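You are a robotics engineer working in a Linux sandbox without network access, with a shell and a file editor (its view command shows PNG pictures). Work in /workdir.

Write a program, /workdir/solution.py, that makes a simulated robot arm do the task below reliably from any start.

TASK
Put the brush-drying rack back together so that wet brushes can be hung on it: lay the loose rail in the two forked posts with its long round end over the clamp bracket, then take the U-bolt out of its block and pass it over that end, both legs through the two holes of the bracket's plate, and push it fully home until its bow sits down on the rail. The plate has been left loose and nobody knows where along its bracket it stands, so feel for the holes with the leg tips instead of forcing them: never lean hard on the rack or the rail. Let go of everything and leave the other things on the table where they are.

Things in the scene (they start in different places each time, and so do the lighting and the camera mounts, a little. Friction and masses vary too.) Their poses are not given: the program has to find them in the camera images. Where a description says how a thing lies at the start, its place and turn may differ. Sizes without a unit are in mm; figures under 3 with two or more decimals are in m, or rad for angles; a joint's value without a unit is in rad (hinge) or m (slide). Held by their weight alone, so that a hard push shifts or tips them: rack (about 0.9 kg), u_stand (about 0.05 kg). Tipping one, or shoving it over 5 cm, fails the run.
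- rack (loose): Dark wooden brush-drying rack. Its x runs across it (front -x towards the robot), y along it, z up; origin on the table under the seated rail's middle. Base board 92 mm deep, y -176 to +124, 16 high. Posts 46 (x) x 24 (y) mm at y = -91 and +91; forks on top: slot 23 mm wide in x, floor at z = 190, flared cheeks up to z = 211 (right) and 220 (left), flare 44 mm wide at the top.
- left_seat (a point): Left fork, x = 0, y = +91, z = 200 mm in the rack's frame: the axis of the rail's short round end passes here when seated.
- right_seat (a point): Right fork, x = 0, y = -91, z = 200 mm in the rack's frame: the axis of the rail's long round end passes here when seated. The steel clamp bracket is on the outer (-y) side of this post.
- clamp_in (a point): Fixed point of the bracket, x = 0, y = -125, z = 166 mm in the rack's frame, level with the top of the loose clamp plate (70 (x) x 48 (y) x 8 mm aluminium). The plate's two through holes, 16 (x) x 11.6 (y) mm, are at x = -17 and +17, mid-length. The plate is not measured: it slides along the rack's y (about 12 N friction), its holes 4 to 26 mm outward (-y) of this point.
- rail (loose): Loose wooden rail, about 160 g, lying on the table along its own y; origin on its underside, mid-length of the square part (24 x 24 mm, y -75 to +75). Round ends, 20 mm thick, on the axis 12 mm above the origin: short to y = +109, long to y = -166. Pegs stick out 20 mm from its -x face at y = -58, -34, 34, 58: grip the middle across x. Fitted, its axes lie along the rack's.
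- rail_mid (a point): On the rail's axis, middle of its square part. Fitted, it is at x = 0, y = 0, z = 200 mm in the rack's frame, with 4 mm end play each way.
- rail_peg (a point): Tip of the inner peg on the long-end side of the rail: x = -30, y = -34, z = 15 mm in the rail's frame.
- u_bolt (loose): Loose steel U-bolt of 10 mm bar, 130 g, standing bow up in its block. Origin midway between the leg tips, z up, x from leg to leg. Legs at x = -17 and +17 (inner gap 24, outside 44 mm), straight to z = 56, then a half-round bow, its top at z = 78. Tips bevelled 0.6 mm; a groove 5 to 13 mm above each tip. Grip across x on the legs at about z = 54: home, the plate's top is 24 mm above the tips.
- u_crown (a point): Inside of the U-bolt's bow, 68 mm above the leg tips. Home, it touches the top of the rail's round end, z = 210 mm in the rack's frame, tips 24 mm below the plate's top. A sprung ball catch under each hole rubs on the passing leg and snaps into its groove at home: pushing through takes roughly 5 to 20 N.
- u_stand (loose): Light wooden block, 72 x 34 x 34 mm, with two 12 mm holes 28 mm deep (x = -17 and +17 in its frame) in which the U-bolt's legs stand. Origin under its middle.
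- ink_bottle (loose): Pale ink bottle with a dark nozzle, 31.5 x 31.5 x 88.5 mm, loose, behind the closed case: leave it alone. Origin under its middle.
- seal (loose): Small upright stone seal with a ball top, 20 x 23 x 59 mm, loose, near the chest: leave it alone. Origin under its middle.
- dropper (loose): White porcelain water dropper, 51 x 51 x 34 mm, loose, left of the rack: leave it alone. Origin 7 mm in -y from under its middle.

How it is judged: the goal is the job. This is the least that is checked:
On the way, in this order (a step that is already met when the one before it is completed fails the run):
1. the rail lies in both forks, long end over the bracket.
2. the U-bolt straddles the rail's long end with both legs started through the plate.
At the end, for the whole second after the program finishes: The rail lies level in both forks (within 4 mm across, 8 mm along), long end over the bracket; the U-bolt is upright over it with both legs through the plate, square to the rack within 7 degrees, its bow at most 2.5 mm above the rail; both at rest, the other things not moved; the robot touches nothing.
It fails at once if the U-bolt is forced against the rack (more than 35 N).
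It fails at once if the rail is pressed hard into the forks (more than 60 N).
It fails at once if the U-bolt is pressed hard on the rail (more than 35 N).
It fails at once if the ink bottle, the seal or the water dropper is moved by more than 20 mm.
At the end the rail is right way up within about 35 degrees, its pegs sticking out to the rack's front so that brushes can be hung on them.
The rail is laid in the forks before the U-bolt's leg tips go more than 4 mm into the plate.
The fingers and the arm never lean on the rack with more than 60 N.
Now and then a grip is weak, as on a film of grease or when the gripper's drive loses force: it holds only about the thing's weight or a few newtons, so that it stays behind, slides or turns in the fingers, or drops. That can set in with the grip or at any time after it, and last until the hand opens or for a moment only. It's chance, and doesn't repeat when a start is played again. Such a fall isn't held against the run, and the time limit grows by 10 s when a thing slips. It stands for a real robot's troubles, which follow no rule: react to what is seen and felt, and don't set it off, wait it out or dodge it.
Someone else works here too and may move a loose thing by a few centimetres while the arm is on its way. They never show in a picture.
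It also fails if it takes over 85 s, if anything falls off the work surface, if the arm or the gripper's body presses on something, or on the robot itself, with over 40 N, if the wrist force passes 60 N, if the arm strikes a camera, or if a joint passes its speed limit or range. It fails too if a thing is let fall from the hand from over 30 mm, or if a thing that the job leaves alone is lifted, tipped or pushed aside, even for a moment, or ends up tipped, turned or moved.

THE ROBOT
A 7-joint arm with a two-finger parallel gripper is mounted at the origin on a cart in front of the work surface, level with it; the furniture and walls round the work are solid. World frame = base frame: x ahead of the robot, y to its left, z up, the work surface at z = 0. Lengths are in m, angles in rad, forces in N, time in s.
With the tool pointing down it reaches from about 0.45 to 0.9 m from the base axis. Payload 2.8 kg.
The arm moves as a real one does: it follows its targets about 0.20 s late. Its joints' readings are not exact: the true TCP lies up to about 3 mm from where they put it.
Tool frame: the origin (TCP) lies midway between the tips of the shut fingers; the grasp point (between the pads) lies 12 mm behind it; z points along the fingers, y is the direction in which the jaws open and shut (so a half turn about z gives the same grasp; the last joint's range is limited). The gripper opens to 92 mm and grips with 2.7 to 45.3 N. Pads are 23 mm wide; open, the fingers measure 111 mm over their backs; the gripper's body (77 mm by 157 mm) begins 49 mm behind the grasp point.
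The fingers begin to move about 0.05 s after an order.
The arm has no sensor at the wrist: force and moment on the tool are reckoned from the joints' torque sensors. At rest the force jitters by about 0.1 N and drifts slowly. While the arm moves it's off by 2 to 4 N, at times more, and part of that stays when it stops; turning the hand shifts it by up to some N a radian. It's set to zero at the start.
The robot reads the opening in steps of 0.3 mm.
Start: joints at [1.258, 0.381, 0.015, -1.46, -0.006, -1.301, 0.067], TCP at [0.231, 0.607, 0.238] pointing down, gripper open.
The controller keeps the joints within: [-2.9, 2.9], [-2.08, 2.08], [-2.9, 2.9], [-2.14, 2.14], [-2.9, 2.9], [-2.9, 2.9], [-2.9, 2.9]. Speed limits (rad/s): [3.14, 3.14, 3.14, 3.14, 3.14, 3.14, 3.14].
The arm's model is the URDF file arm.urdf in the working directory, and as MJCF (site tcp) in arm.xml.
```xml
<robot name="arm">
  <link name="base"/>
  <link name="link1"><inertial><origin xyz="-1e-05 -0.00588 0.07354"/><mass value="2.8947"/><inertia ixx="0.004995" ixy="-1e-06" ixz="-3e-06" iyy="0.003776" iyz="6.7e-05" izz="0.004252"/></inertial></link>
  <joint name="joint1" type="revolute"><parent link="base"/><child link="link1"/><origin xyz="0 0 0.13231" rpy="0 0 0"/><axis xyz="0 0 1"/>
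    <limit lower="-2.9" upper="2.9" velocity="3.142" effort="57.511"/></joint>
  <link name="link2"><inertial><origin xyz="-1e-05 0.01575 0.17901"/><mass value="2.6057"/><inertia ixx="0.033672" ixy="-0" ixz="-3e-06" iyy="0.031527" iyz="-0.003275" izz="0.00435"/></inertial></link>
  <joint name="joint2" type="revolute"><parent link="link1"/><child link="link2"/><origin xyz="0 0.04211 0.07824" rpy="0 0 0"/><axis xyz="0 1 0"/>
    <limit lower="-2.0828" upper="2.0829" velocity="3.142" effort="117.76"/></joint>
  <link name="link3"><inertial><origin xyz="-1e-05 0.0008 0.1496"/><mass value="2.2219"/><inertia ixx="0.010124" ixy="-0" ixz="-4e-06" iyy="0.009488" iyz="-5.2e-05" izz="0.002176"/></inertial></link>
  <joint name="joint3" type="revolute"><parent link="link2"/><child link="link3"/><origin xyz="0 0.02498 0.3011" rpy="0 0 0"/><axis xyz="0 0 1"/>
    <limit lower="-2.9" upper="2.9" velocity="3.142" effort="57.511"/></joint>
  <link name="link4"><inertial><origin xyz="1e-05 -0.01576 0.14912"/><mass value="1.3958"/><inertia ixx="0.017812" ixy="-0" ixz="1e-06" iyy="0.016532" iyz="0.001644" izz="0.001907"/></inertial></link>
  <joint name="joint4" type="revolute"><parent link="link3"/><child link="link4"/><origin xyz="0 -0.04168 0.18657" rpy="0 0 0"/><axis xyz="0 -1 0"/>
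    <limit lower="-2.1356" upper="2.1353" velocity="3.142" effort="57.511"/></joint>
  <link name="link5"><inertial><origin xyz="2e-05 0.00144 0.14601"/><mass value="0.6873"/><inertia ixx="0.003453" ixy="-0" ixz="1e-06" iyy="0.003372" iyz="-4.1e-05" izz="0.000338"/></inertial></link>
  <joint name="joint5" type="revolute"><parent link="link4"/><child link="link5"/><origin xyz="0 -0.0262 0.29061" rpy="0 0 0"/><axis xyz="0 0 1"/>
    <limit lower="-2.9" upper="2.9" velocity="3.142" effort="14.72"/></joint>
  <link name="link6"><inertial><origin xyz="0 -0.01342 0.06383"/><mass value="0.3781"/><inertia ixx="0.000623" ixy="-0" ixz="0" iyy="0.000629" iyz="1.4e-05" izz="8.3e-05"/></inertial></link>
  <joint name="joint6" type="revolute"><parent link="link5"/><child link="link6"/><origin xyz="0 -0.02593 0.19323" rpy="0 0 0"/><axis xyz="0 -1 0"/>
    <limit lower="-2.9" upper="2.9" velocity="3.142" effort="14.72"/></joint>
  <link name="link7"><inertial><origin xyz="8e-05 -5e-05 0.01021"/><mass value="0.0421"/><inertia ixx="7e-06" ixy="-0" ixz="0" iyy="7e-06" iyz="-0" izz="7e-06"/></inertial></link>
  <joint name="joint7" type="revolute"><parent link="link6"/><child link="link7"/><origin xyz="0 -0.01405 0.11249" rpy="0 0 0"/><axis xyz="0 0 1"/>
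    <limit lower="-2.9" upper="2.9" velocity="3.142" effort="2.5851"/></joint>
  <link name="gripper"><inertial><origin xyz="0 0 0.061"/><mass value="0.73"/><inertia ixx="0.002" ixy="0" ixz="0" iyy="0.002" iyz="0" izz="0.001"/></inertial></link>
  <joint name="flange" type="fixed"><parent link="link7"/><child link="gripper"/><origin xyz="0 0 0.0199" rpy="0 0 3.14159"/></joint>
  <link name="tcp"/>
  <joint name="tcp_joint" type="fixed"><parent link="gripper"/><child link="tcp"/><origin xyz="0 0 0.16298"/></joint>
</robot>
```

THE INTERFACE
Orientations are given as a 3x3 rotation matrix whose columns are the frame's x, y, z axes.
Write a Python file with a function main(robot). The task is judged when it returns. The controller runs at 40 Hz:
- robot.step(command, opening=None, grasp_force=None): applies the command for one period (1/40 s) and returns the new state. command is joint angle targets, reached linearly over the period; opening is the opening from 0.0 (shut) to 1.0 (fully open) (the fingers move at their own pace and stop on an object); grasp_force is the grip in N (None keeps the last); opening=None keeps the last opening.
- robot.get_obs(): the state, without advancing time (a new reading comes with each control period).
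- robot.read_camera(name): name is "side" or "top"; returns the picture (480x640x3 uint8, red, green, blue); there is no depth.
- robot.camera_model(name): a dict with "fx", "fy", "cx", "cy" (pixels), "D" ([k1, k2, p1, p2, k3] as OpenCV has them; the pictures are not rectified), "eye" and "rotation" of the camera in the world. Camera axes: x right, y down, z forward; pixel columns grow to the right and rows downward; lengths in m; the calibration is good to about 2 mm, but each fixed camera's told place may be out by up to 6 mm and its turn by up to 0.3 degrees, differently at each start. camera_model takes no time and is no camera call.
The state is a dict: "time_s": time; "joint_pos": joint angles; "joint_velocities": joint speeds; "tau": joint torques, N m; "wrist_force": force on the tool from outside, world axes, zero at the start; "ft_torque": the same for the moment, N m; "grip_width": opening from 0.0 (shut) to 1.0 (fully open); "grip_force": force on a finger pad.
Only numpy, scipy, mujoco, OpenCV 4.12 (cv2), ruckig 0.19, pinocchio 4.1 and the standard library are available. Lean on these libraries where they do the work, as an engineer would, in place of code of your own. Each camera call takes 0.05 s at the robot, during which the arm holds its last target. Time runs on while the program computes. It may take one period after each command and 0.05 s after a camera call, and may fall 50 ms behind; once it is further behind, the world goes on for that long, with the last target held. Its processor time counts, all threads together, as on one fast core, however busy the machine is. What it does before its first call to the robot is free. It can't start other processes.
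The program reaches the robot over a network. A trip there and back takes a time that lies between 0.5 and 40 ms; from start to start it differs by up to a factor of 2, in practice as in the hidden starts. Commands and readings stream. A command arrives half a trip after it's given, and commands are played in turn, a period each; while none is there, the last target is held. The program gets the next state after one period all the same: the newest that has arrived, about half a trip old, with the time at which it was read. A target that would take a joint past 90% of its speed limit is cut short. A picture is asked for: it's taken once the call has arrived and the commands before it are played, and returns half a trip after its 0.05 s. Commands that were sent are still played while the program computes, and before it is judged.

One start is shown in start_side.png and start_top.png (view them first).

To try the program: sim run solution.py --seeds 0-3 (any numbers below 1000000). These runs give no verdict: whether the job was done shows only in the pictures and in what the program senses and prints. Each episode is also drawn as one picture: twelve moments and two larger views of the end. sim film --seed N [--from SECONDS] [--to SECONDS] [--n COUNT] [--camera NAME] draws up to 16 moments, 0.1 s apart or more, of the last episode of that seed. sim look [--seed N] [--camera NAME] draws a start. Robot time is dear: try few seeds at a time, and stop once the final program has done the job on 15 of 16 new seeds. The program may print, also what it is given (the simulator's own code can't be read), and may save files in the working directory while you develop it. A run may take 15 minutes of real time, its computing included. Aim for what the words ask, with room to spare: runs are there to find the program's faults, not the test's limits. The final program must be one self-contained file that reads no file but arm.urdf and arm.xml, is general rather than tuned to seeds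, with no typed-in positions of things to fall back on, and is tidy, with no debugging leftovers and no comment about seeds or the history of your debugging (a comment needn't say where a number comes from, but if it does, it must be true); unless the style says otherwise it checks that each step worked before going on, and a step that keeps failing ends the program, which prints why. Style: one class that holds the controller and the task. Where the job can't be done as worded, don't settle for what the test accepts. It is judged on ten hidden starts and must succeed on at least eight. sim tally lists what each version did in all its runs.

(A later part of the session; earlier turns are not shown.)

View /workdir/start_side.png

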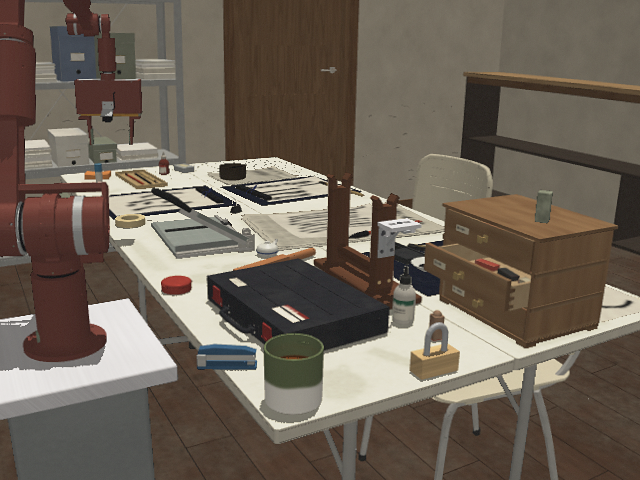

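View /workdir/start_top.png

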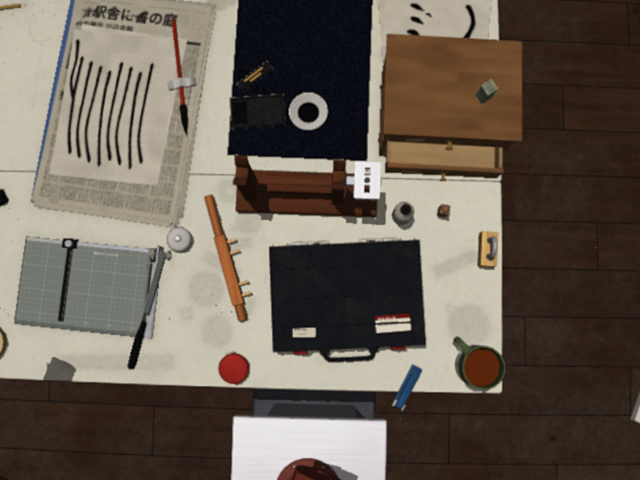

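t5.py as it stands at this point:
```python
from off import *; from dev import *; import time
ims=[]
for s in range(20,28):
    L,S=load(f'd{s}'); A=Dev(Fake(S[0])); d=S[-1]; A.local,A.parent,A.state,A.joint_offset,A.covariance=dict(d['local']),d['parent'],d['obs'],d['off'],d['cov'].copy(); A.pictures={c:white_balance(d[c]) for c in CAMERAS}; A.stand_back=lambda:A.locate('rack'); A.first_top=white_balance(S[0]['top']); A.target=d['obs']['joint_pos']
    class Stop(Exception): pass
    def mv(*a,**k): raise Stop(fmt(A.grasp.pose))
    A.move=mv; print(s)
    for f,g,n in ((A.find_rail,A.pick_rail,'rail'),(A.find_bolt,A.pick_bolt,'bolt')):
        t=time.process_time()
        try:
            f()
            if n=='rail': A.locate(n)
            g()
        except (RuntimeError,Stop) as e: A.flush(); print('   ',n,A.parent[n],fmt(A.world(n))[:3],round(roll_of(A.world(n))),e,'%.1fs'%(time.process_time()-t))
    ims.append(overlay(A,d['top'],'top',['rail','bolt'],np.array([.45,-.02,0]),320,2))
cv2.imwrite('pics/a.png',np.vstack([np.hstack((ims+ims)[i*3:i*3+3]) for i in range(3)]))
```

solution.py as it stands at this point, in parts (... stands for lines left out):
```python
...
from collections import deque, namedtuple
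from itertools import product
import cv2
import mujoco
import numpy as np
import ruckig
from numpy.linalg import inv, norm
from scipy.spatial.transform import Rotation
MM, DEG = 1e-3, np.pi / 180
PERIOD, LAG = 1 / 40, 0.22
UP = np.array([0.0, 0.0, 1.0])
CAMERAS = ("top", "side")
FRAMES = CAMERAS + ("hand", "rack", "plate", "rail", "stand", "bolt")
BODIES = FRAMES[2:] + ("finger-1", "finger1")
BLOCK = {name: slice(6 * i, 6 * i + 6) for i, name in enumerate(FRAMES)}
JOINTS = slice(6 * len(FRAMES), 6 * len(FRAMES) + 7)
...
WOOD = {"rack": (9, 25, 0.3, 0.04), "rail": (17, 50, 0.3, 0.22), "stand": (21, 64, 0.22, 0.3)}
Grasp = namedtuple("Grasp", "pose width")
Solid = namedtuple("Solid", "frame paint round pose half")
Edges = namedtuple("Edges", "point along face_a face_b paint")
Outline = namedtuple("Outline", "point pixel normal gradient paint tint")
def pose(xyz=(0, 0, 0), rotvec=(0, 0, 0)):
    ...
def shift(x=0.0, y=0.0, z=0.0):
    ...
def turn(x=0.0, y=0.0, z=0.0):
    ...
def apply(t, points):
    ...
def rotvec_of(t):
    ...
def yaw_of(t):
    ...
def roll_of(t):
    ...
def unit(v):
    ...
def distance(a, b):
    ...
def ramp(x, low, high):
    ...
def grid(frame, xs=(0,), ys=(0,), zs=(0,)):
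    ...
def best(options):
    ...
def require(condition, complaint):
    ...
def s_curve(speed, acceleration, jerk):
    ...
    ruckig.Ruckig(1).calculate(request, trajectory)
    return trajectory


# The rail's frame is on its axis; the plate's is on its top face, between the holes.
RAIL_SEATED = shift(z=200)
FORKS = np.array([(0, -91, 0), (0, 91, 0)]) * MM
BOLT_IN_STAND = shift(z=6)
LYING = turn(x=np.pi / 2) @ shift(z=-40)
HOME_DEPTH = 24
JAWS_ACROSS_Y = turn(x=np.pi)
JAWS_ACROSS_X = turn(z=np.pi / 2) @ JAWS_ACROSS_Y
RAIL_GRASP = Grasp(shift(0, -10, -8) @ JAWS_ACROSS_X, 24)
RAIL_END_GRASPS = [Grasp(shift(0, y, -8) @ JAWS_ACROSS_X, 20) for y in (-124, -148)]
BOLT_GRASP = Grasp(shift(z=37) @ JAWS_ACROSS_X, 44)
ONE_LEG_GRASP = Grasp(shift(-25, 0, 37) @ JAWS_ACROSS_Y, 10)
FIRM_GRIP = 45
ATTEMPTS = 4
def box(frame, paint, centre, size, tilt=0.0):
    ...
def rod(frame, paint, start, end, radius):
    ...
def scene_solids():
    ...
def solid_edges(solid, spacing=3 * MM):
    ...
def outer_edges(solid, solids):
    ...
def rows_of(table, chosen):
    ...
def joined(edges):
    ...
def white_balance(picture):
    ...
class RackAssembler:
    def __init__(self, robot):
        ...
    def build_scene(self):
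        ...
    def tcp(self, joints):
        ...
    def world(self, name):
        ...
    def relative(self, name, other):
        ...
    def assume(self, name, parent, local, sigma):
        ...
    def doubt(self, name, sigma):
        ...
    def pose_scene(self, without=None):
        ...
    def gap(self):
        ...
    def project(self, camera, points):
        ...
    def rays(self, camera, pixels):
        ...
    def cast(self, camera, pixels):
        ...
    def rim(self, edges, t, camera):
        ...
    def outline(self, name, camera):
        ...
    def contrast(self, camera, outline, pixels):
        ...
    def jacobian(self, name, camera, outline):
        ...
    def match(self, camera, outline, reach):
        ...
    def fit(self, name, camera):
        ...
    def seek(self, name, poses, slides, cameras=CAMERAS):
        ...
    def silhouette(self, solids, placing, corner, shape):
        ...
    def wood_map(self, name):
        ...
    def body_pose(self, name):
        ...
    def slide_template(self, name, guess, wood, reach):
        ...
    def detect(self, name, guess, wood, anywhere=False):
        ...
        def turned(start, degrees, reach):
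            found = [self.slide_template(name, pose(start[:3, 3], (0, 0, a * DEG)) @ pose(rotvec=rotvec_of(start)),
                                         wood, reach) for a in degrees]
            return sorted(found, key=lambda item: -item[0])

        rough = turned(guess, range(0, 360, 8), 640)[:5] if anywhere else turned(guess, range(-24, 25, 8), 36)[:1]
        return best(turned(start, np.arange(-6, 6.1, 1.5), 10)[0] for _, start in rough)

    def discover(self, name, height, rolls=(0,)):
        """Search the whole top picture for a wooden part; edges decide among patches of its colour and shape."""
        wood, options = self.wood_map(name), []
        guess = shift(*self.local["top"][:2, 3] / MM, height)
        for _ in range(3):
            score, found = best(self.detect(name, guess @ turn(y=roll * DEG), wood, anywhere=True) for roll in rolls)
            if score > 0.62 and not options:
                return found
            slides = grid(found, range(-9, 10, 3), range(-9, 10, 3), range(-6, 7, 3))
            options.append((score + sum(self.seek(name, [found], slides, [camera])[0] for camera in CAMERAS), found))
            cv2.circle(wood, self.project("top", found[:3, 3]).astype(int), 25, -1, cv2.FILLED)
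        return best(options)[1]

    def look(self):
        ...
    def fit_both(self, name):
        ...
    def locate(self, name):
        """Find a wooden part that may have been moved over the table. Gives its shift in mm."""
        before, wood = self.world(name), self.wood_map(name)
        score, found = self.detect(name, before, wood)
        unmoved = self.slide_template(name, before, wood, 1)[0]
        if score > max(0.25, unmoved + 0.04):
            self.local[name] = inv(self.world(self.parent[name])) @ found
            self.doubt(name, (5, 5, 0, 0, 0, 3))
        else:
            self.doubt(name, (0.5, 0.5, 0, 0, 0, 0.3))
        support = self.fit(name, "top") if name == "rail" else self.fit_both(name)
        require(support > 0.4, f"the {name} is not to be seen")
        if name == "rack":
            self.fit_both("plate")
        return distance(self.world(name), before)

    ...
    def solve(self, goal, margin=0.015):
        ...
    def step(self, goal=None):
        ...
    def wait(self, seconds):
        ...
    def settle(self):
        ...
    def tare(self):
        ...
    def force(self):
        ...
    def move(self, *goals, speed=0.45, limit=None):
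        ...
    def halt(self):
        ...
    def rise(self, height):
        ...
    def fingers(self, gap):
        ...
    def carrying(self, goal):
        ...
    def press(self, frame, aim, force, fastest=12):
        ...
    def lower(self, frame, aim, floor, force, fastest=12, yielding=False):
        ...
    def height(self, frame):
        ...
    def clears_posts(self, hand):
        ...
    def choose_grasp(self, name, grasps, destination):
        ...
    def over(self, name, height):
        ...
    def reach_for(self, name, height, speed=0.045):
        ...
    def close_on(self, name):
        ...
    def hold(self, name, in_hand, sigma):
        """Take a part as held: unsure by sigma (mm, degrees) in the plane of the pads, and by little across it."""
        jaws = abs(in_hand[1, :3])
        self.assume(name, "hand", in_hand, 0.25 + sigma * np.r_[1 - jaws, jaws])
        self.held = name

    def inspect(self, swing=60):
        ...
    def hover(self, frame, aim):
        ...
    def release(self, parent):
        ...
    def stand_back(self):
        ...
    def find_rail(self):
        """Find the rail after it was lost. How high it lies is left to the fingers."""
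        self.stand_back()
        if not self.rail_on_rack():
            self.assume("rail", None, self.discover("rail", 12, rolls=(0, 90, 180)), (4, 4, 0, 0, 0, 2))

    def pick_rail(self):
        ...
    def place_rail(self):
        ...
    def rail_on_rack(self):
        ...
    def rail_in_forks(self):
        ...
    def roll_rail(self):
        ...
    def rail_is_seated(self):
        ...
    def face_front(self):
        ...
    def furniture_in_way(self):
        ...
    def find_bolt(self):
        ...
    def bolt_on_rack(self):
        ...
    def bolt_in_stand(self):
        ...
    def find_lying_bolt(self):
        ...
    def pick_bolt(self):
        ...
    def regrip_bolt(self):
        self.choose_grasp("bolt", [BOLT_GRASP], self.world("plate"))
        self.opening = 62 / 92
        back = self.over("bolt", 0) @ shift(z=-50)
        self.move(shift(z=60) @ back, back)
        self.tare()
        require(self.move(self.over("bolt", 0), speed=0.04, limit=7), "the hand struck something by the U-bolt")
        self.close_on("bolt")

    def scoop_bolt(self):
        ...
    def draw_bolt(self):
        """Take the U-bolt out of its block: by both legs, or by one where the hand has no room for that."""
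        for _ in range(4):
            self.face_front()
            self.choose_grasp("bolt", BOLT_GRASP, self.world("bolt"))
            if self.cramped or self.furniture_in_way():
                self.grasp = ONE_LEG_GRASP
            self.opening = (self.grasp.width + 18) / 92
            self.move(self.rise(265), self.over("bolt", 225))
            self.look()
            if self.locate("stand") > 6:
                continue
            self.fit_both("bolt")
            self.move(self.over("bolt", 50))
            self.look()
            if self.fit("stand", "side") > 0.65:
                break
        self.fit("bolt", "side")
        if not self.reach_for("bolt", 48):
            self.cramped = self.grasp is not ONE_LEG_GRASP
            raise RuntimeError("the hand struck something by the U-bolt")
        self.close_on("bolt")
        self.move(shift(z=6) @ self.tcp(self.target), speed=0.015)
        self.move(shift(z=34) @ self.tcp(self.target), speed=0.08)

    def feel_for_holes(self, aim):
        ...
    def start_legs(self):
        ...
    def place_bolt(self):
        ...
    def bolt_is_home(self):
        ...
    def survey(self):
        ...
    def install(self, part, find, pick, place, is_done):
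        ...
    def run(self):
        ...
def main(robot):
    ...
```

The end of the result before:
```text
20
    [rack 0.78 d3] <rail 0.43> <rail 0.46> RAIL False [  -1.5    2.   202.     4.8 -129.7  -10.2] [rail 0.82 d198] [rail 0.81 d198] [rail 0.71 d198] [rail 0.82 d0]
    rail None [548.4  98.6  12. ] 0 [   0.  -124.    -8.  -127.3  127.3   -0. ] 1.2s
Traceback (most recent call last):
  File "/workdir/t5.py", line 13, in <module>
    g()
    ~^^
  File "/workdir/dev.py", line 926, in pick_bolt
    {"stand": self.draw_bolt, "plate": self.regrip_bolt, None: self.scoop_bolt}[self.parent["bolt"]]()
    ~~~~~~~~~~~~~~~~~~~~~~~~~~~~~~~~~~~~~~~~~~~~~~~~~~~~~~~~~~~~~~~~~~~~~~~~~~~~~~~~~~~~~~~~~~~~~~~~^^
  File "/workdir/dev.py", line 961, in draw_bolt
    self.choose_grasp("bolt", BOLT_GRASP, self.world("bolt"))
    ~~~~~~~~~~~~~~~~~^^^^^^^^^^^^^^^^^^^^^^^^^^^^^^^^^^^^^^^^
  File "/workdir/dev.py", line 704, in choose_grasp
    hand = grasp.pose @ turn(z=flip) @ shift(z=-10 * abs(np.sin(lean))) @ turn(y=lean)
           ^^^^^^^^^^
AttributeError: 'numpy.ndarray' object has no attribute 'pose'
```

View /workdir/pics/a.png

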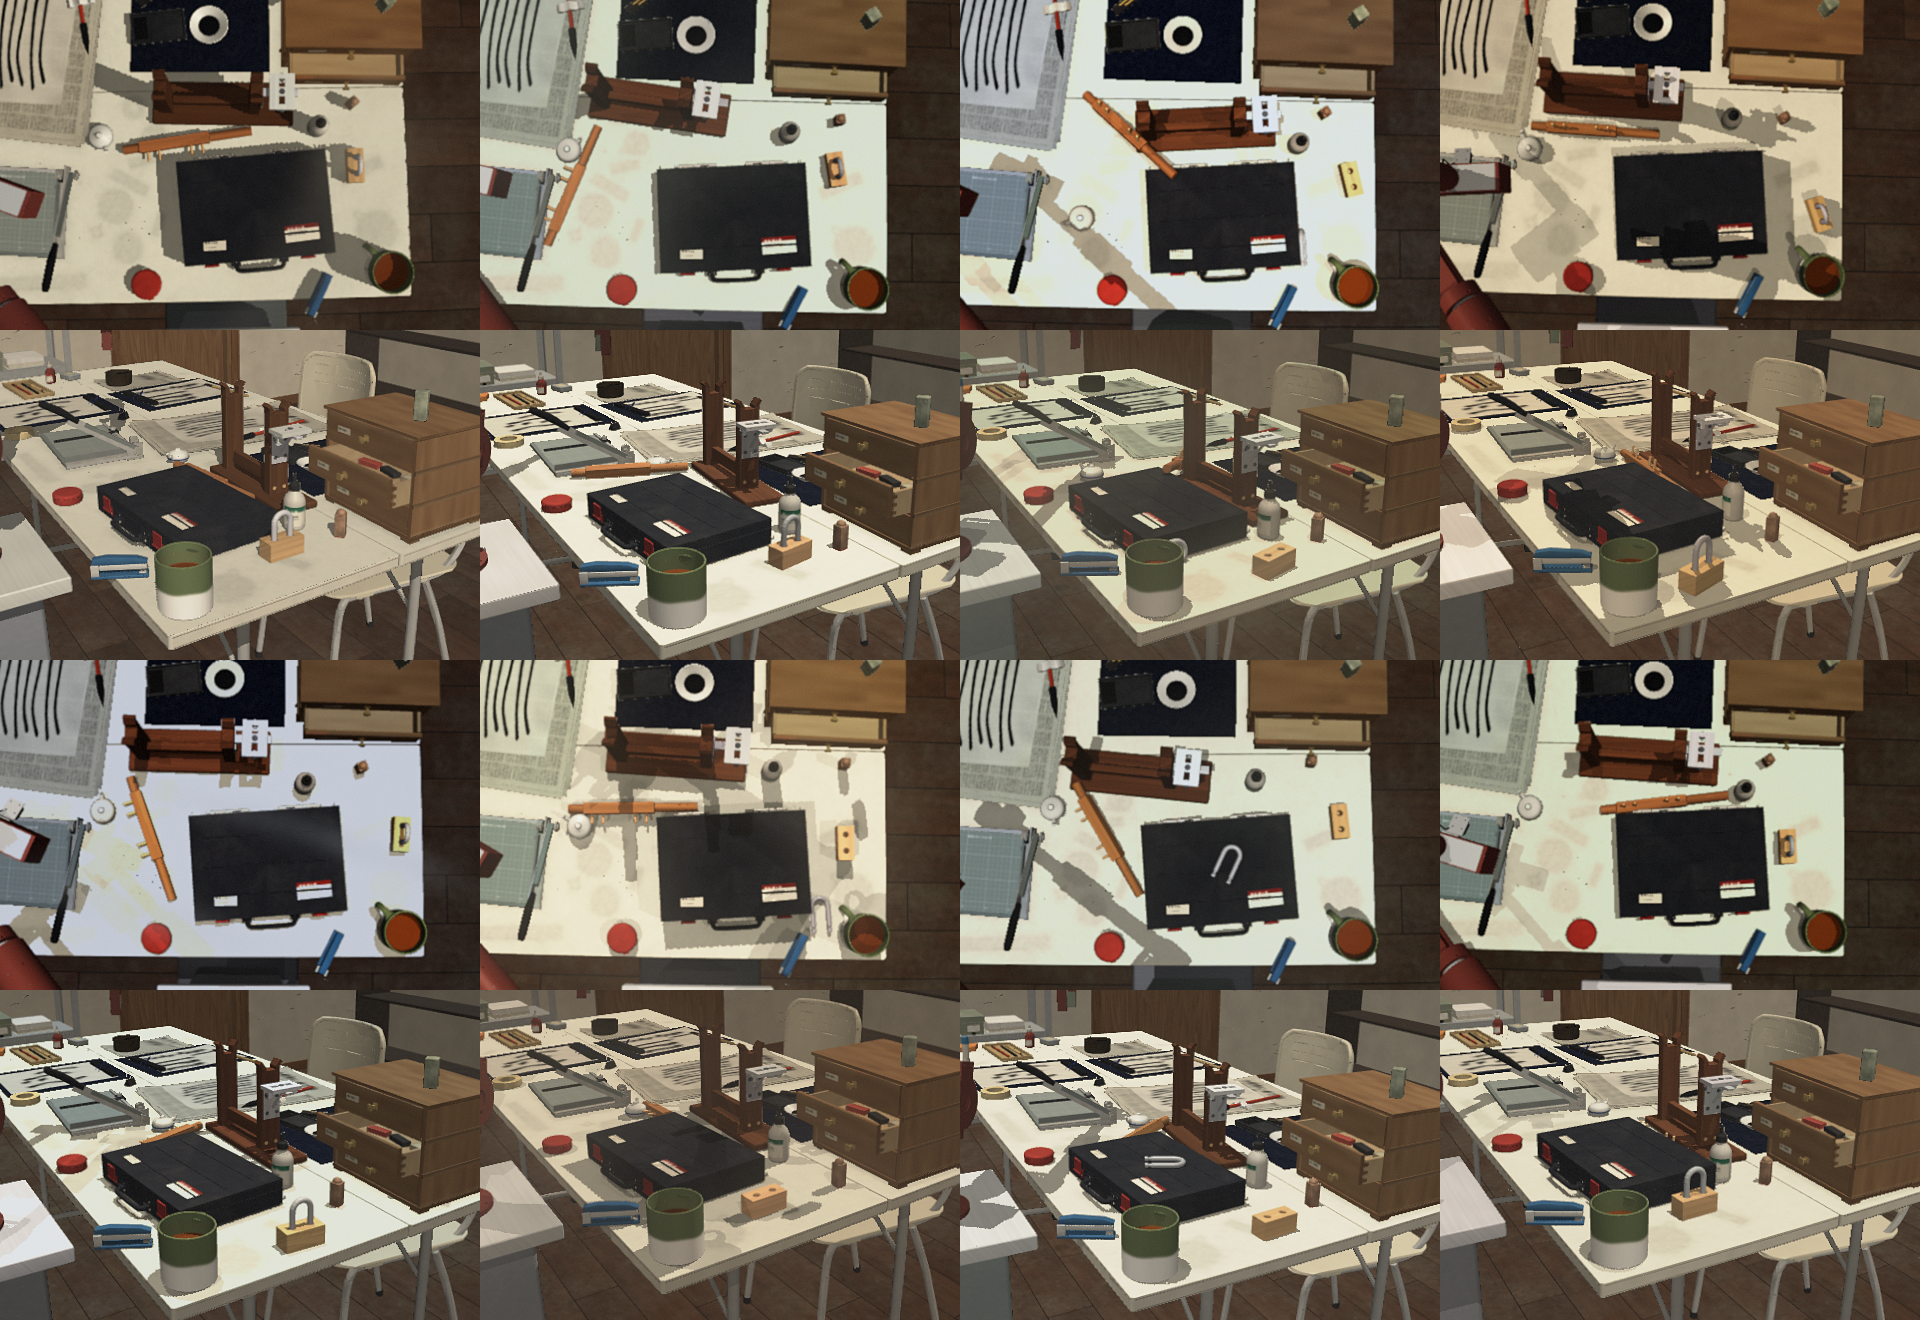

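```bash
cd /workdir; python - <<'E'
s=open('p2.py').read()
s=s.replace('"bolt", BOLT_GRASP, self','"bolt", [BOLT_GRASP], self')
s=s.replace("(5, 5, 0, 0, 0, 3)","planar(found[2, :3], 5, 3)").replace("(0.5, 0.5, 0, 0, 0, 0.3)","planar(before[2, :3], 0.5, 0.3)")
s=s.replace('''        jaws = abs(in_hand[1, :3])
''','').replace("sigma * np.r_[1 - jaws, jaws]","planar(in_hand[1, :3], sigma, sigma)")
s=s.replace('''        if not self.rail_on_rack():
            self.assume("rail", None, self.discover("rail", 12, rolls=(0, 90, 180)), (4, 4, 0, 0, 0, 2))
''','''        if self.rail_on_rack():
            return
        found = self.discover("rail", 12)
        ways = product((found, found @ END_FOR_END), (-1, 0, 1), (0, 90, 180))
        poses = [t @ turn(z=yaw * DEG) @ turn(y=roll * DEG) for t, yaw, roll in ways]
        found = self.seek("rail", poses, grid(found, range(-2, 3), range(-8, 9)), ["top"])[1]
        self.assume("rail", None, found, planar(found[2, :3], 2, 1))
''')
open('p2.py','w').write(s)
s=open('p1.py').read()
s=s.replace(", rolls=(0,)","").replace("best(self.detect(name, guess @ turn(y=roll * DEG), wood, anywhere=True) for roll in rolls)","self.detect(name, guess, wood, anywhere=True)")
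s=s.replace("BOLT_IN_STAND =","END_FOR_END = shift(y=109 - 166) @ turn(z=np.pi)\nBOLT_IN_STAND =")
s=s.replace('''def best(''','''def planar(normal, mm, degrees):
    """Sigmas of a pose that can only slide and turn in a plane square to one of its axes."""
    return np.r_[mm * (1 - abs(normal)), degrees * abs(normal)]


def best(''')
open('p1.py','w').write(s)
E
cat p1.py p2.py > solution.py; cat solution.py wrap.py > dev.py; OMP_NUM_THREADS=1 python t5.py
```

```text
20
    [rack 0.78 d3] <rail 0.43> <rail 0.46> RAIL False [  -1.5    2.   202.     4.8 -129.7  -10.2] [rail 0.82 d198] <rail 0.76> [rail 0.83 d0]
    rail None [548.3  98.8  12. ] 0 [   0.  -124.    -8.  -127.3  127.3   -0. ] 0.9s
Traceback (most recent call last):
  File "/workdir/t5.py", line 13, in <module>
    g()
    ~^^
  File "/workdir/dev.py", line 936, in pick_bolt
    {"stand": self.draw_bolt, "plate": self.regrip_bolt, None: self.scoop_bolt}[self.parent["bolt"]]()
    ~~~~~~~~~~~~~~~~~~~~~~~~~~~~~~~~~~~~~~~~~~~~~~~~~~~~~~~~~~~~~~~~~~~~~~~~~~~~~~~~~~~~~~~~~~~~~~~~^^
  File "/workdir/dev.py", line 972, in draw_bolt
    if self.cramped or self.furniture_in_way():
                       ~~~~~~~~~~~~~~~~~~~~~^^
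  File "/workdir/dev.py", line 888, in furniture_in_way
    return self.furniture[v, u].mean() > 0.1
           ~~~~~~~~~~~~~~^^^^^^
TypeError: 'NoneType' object is not subscriptable
```

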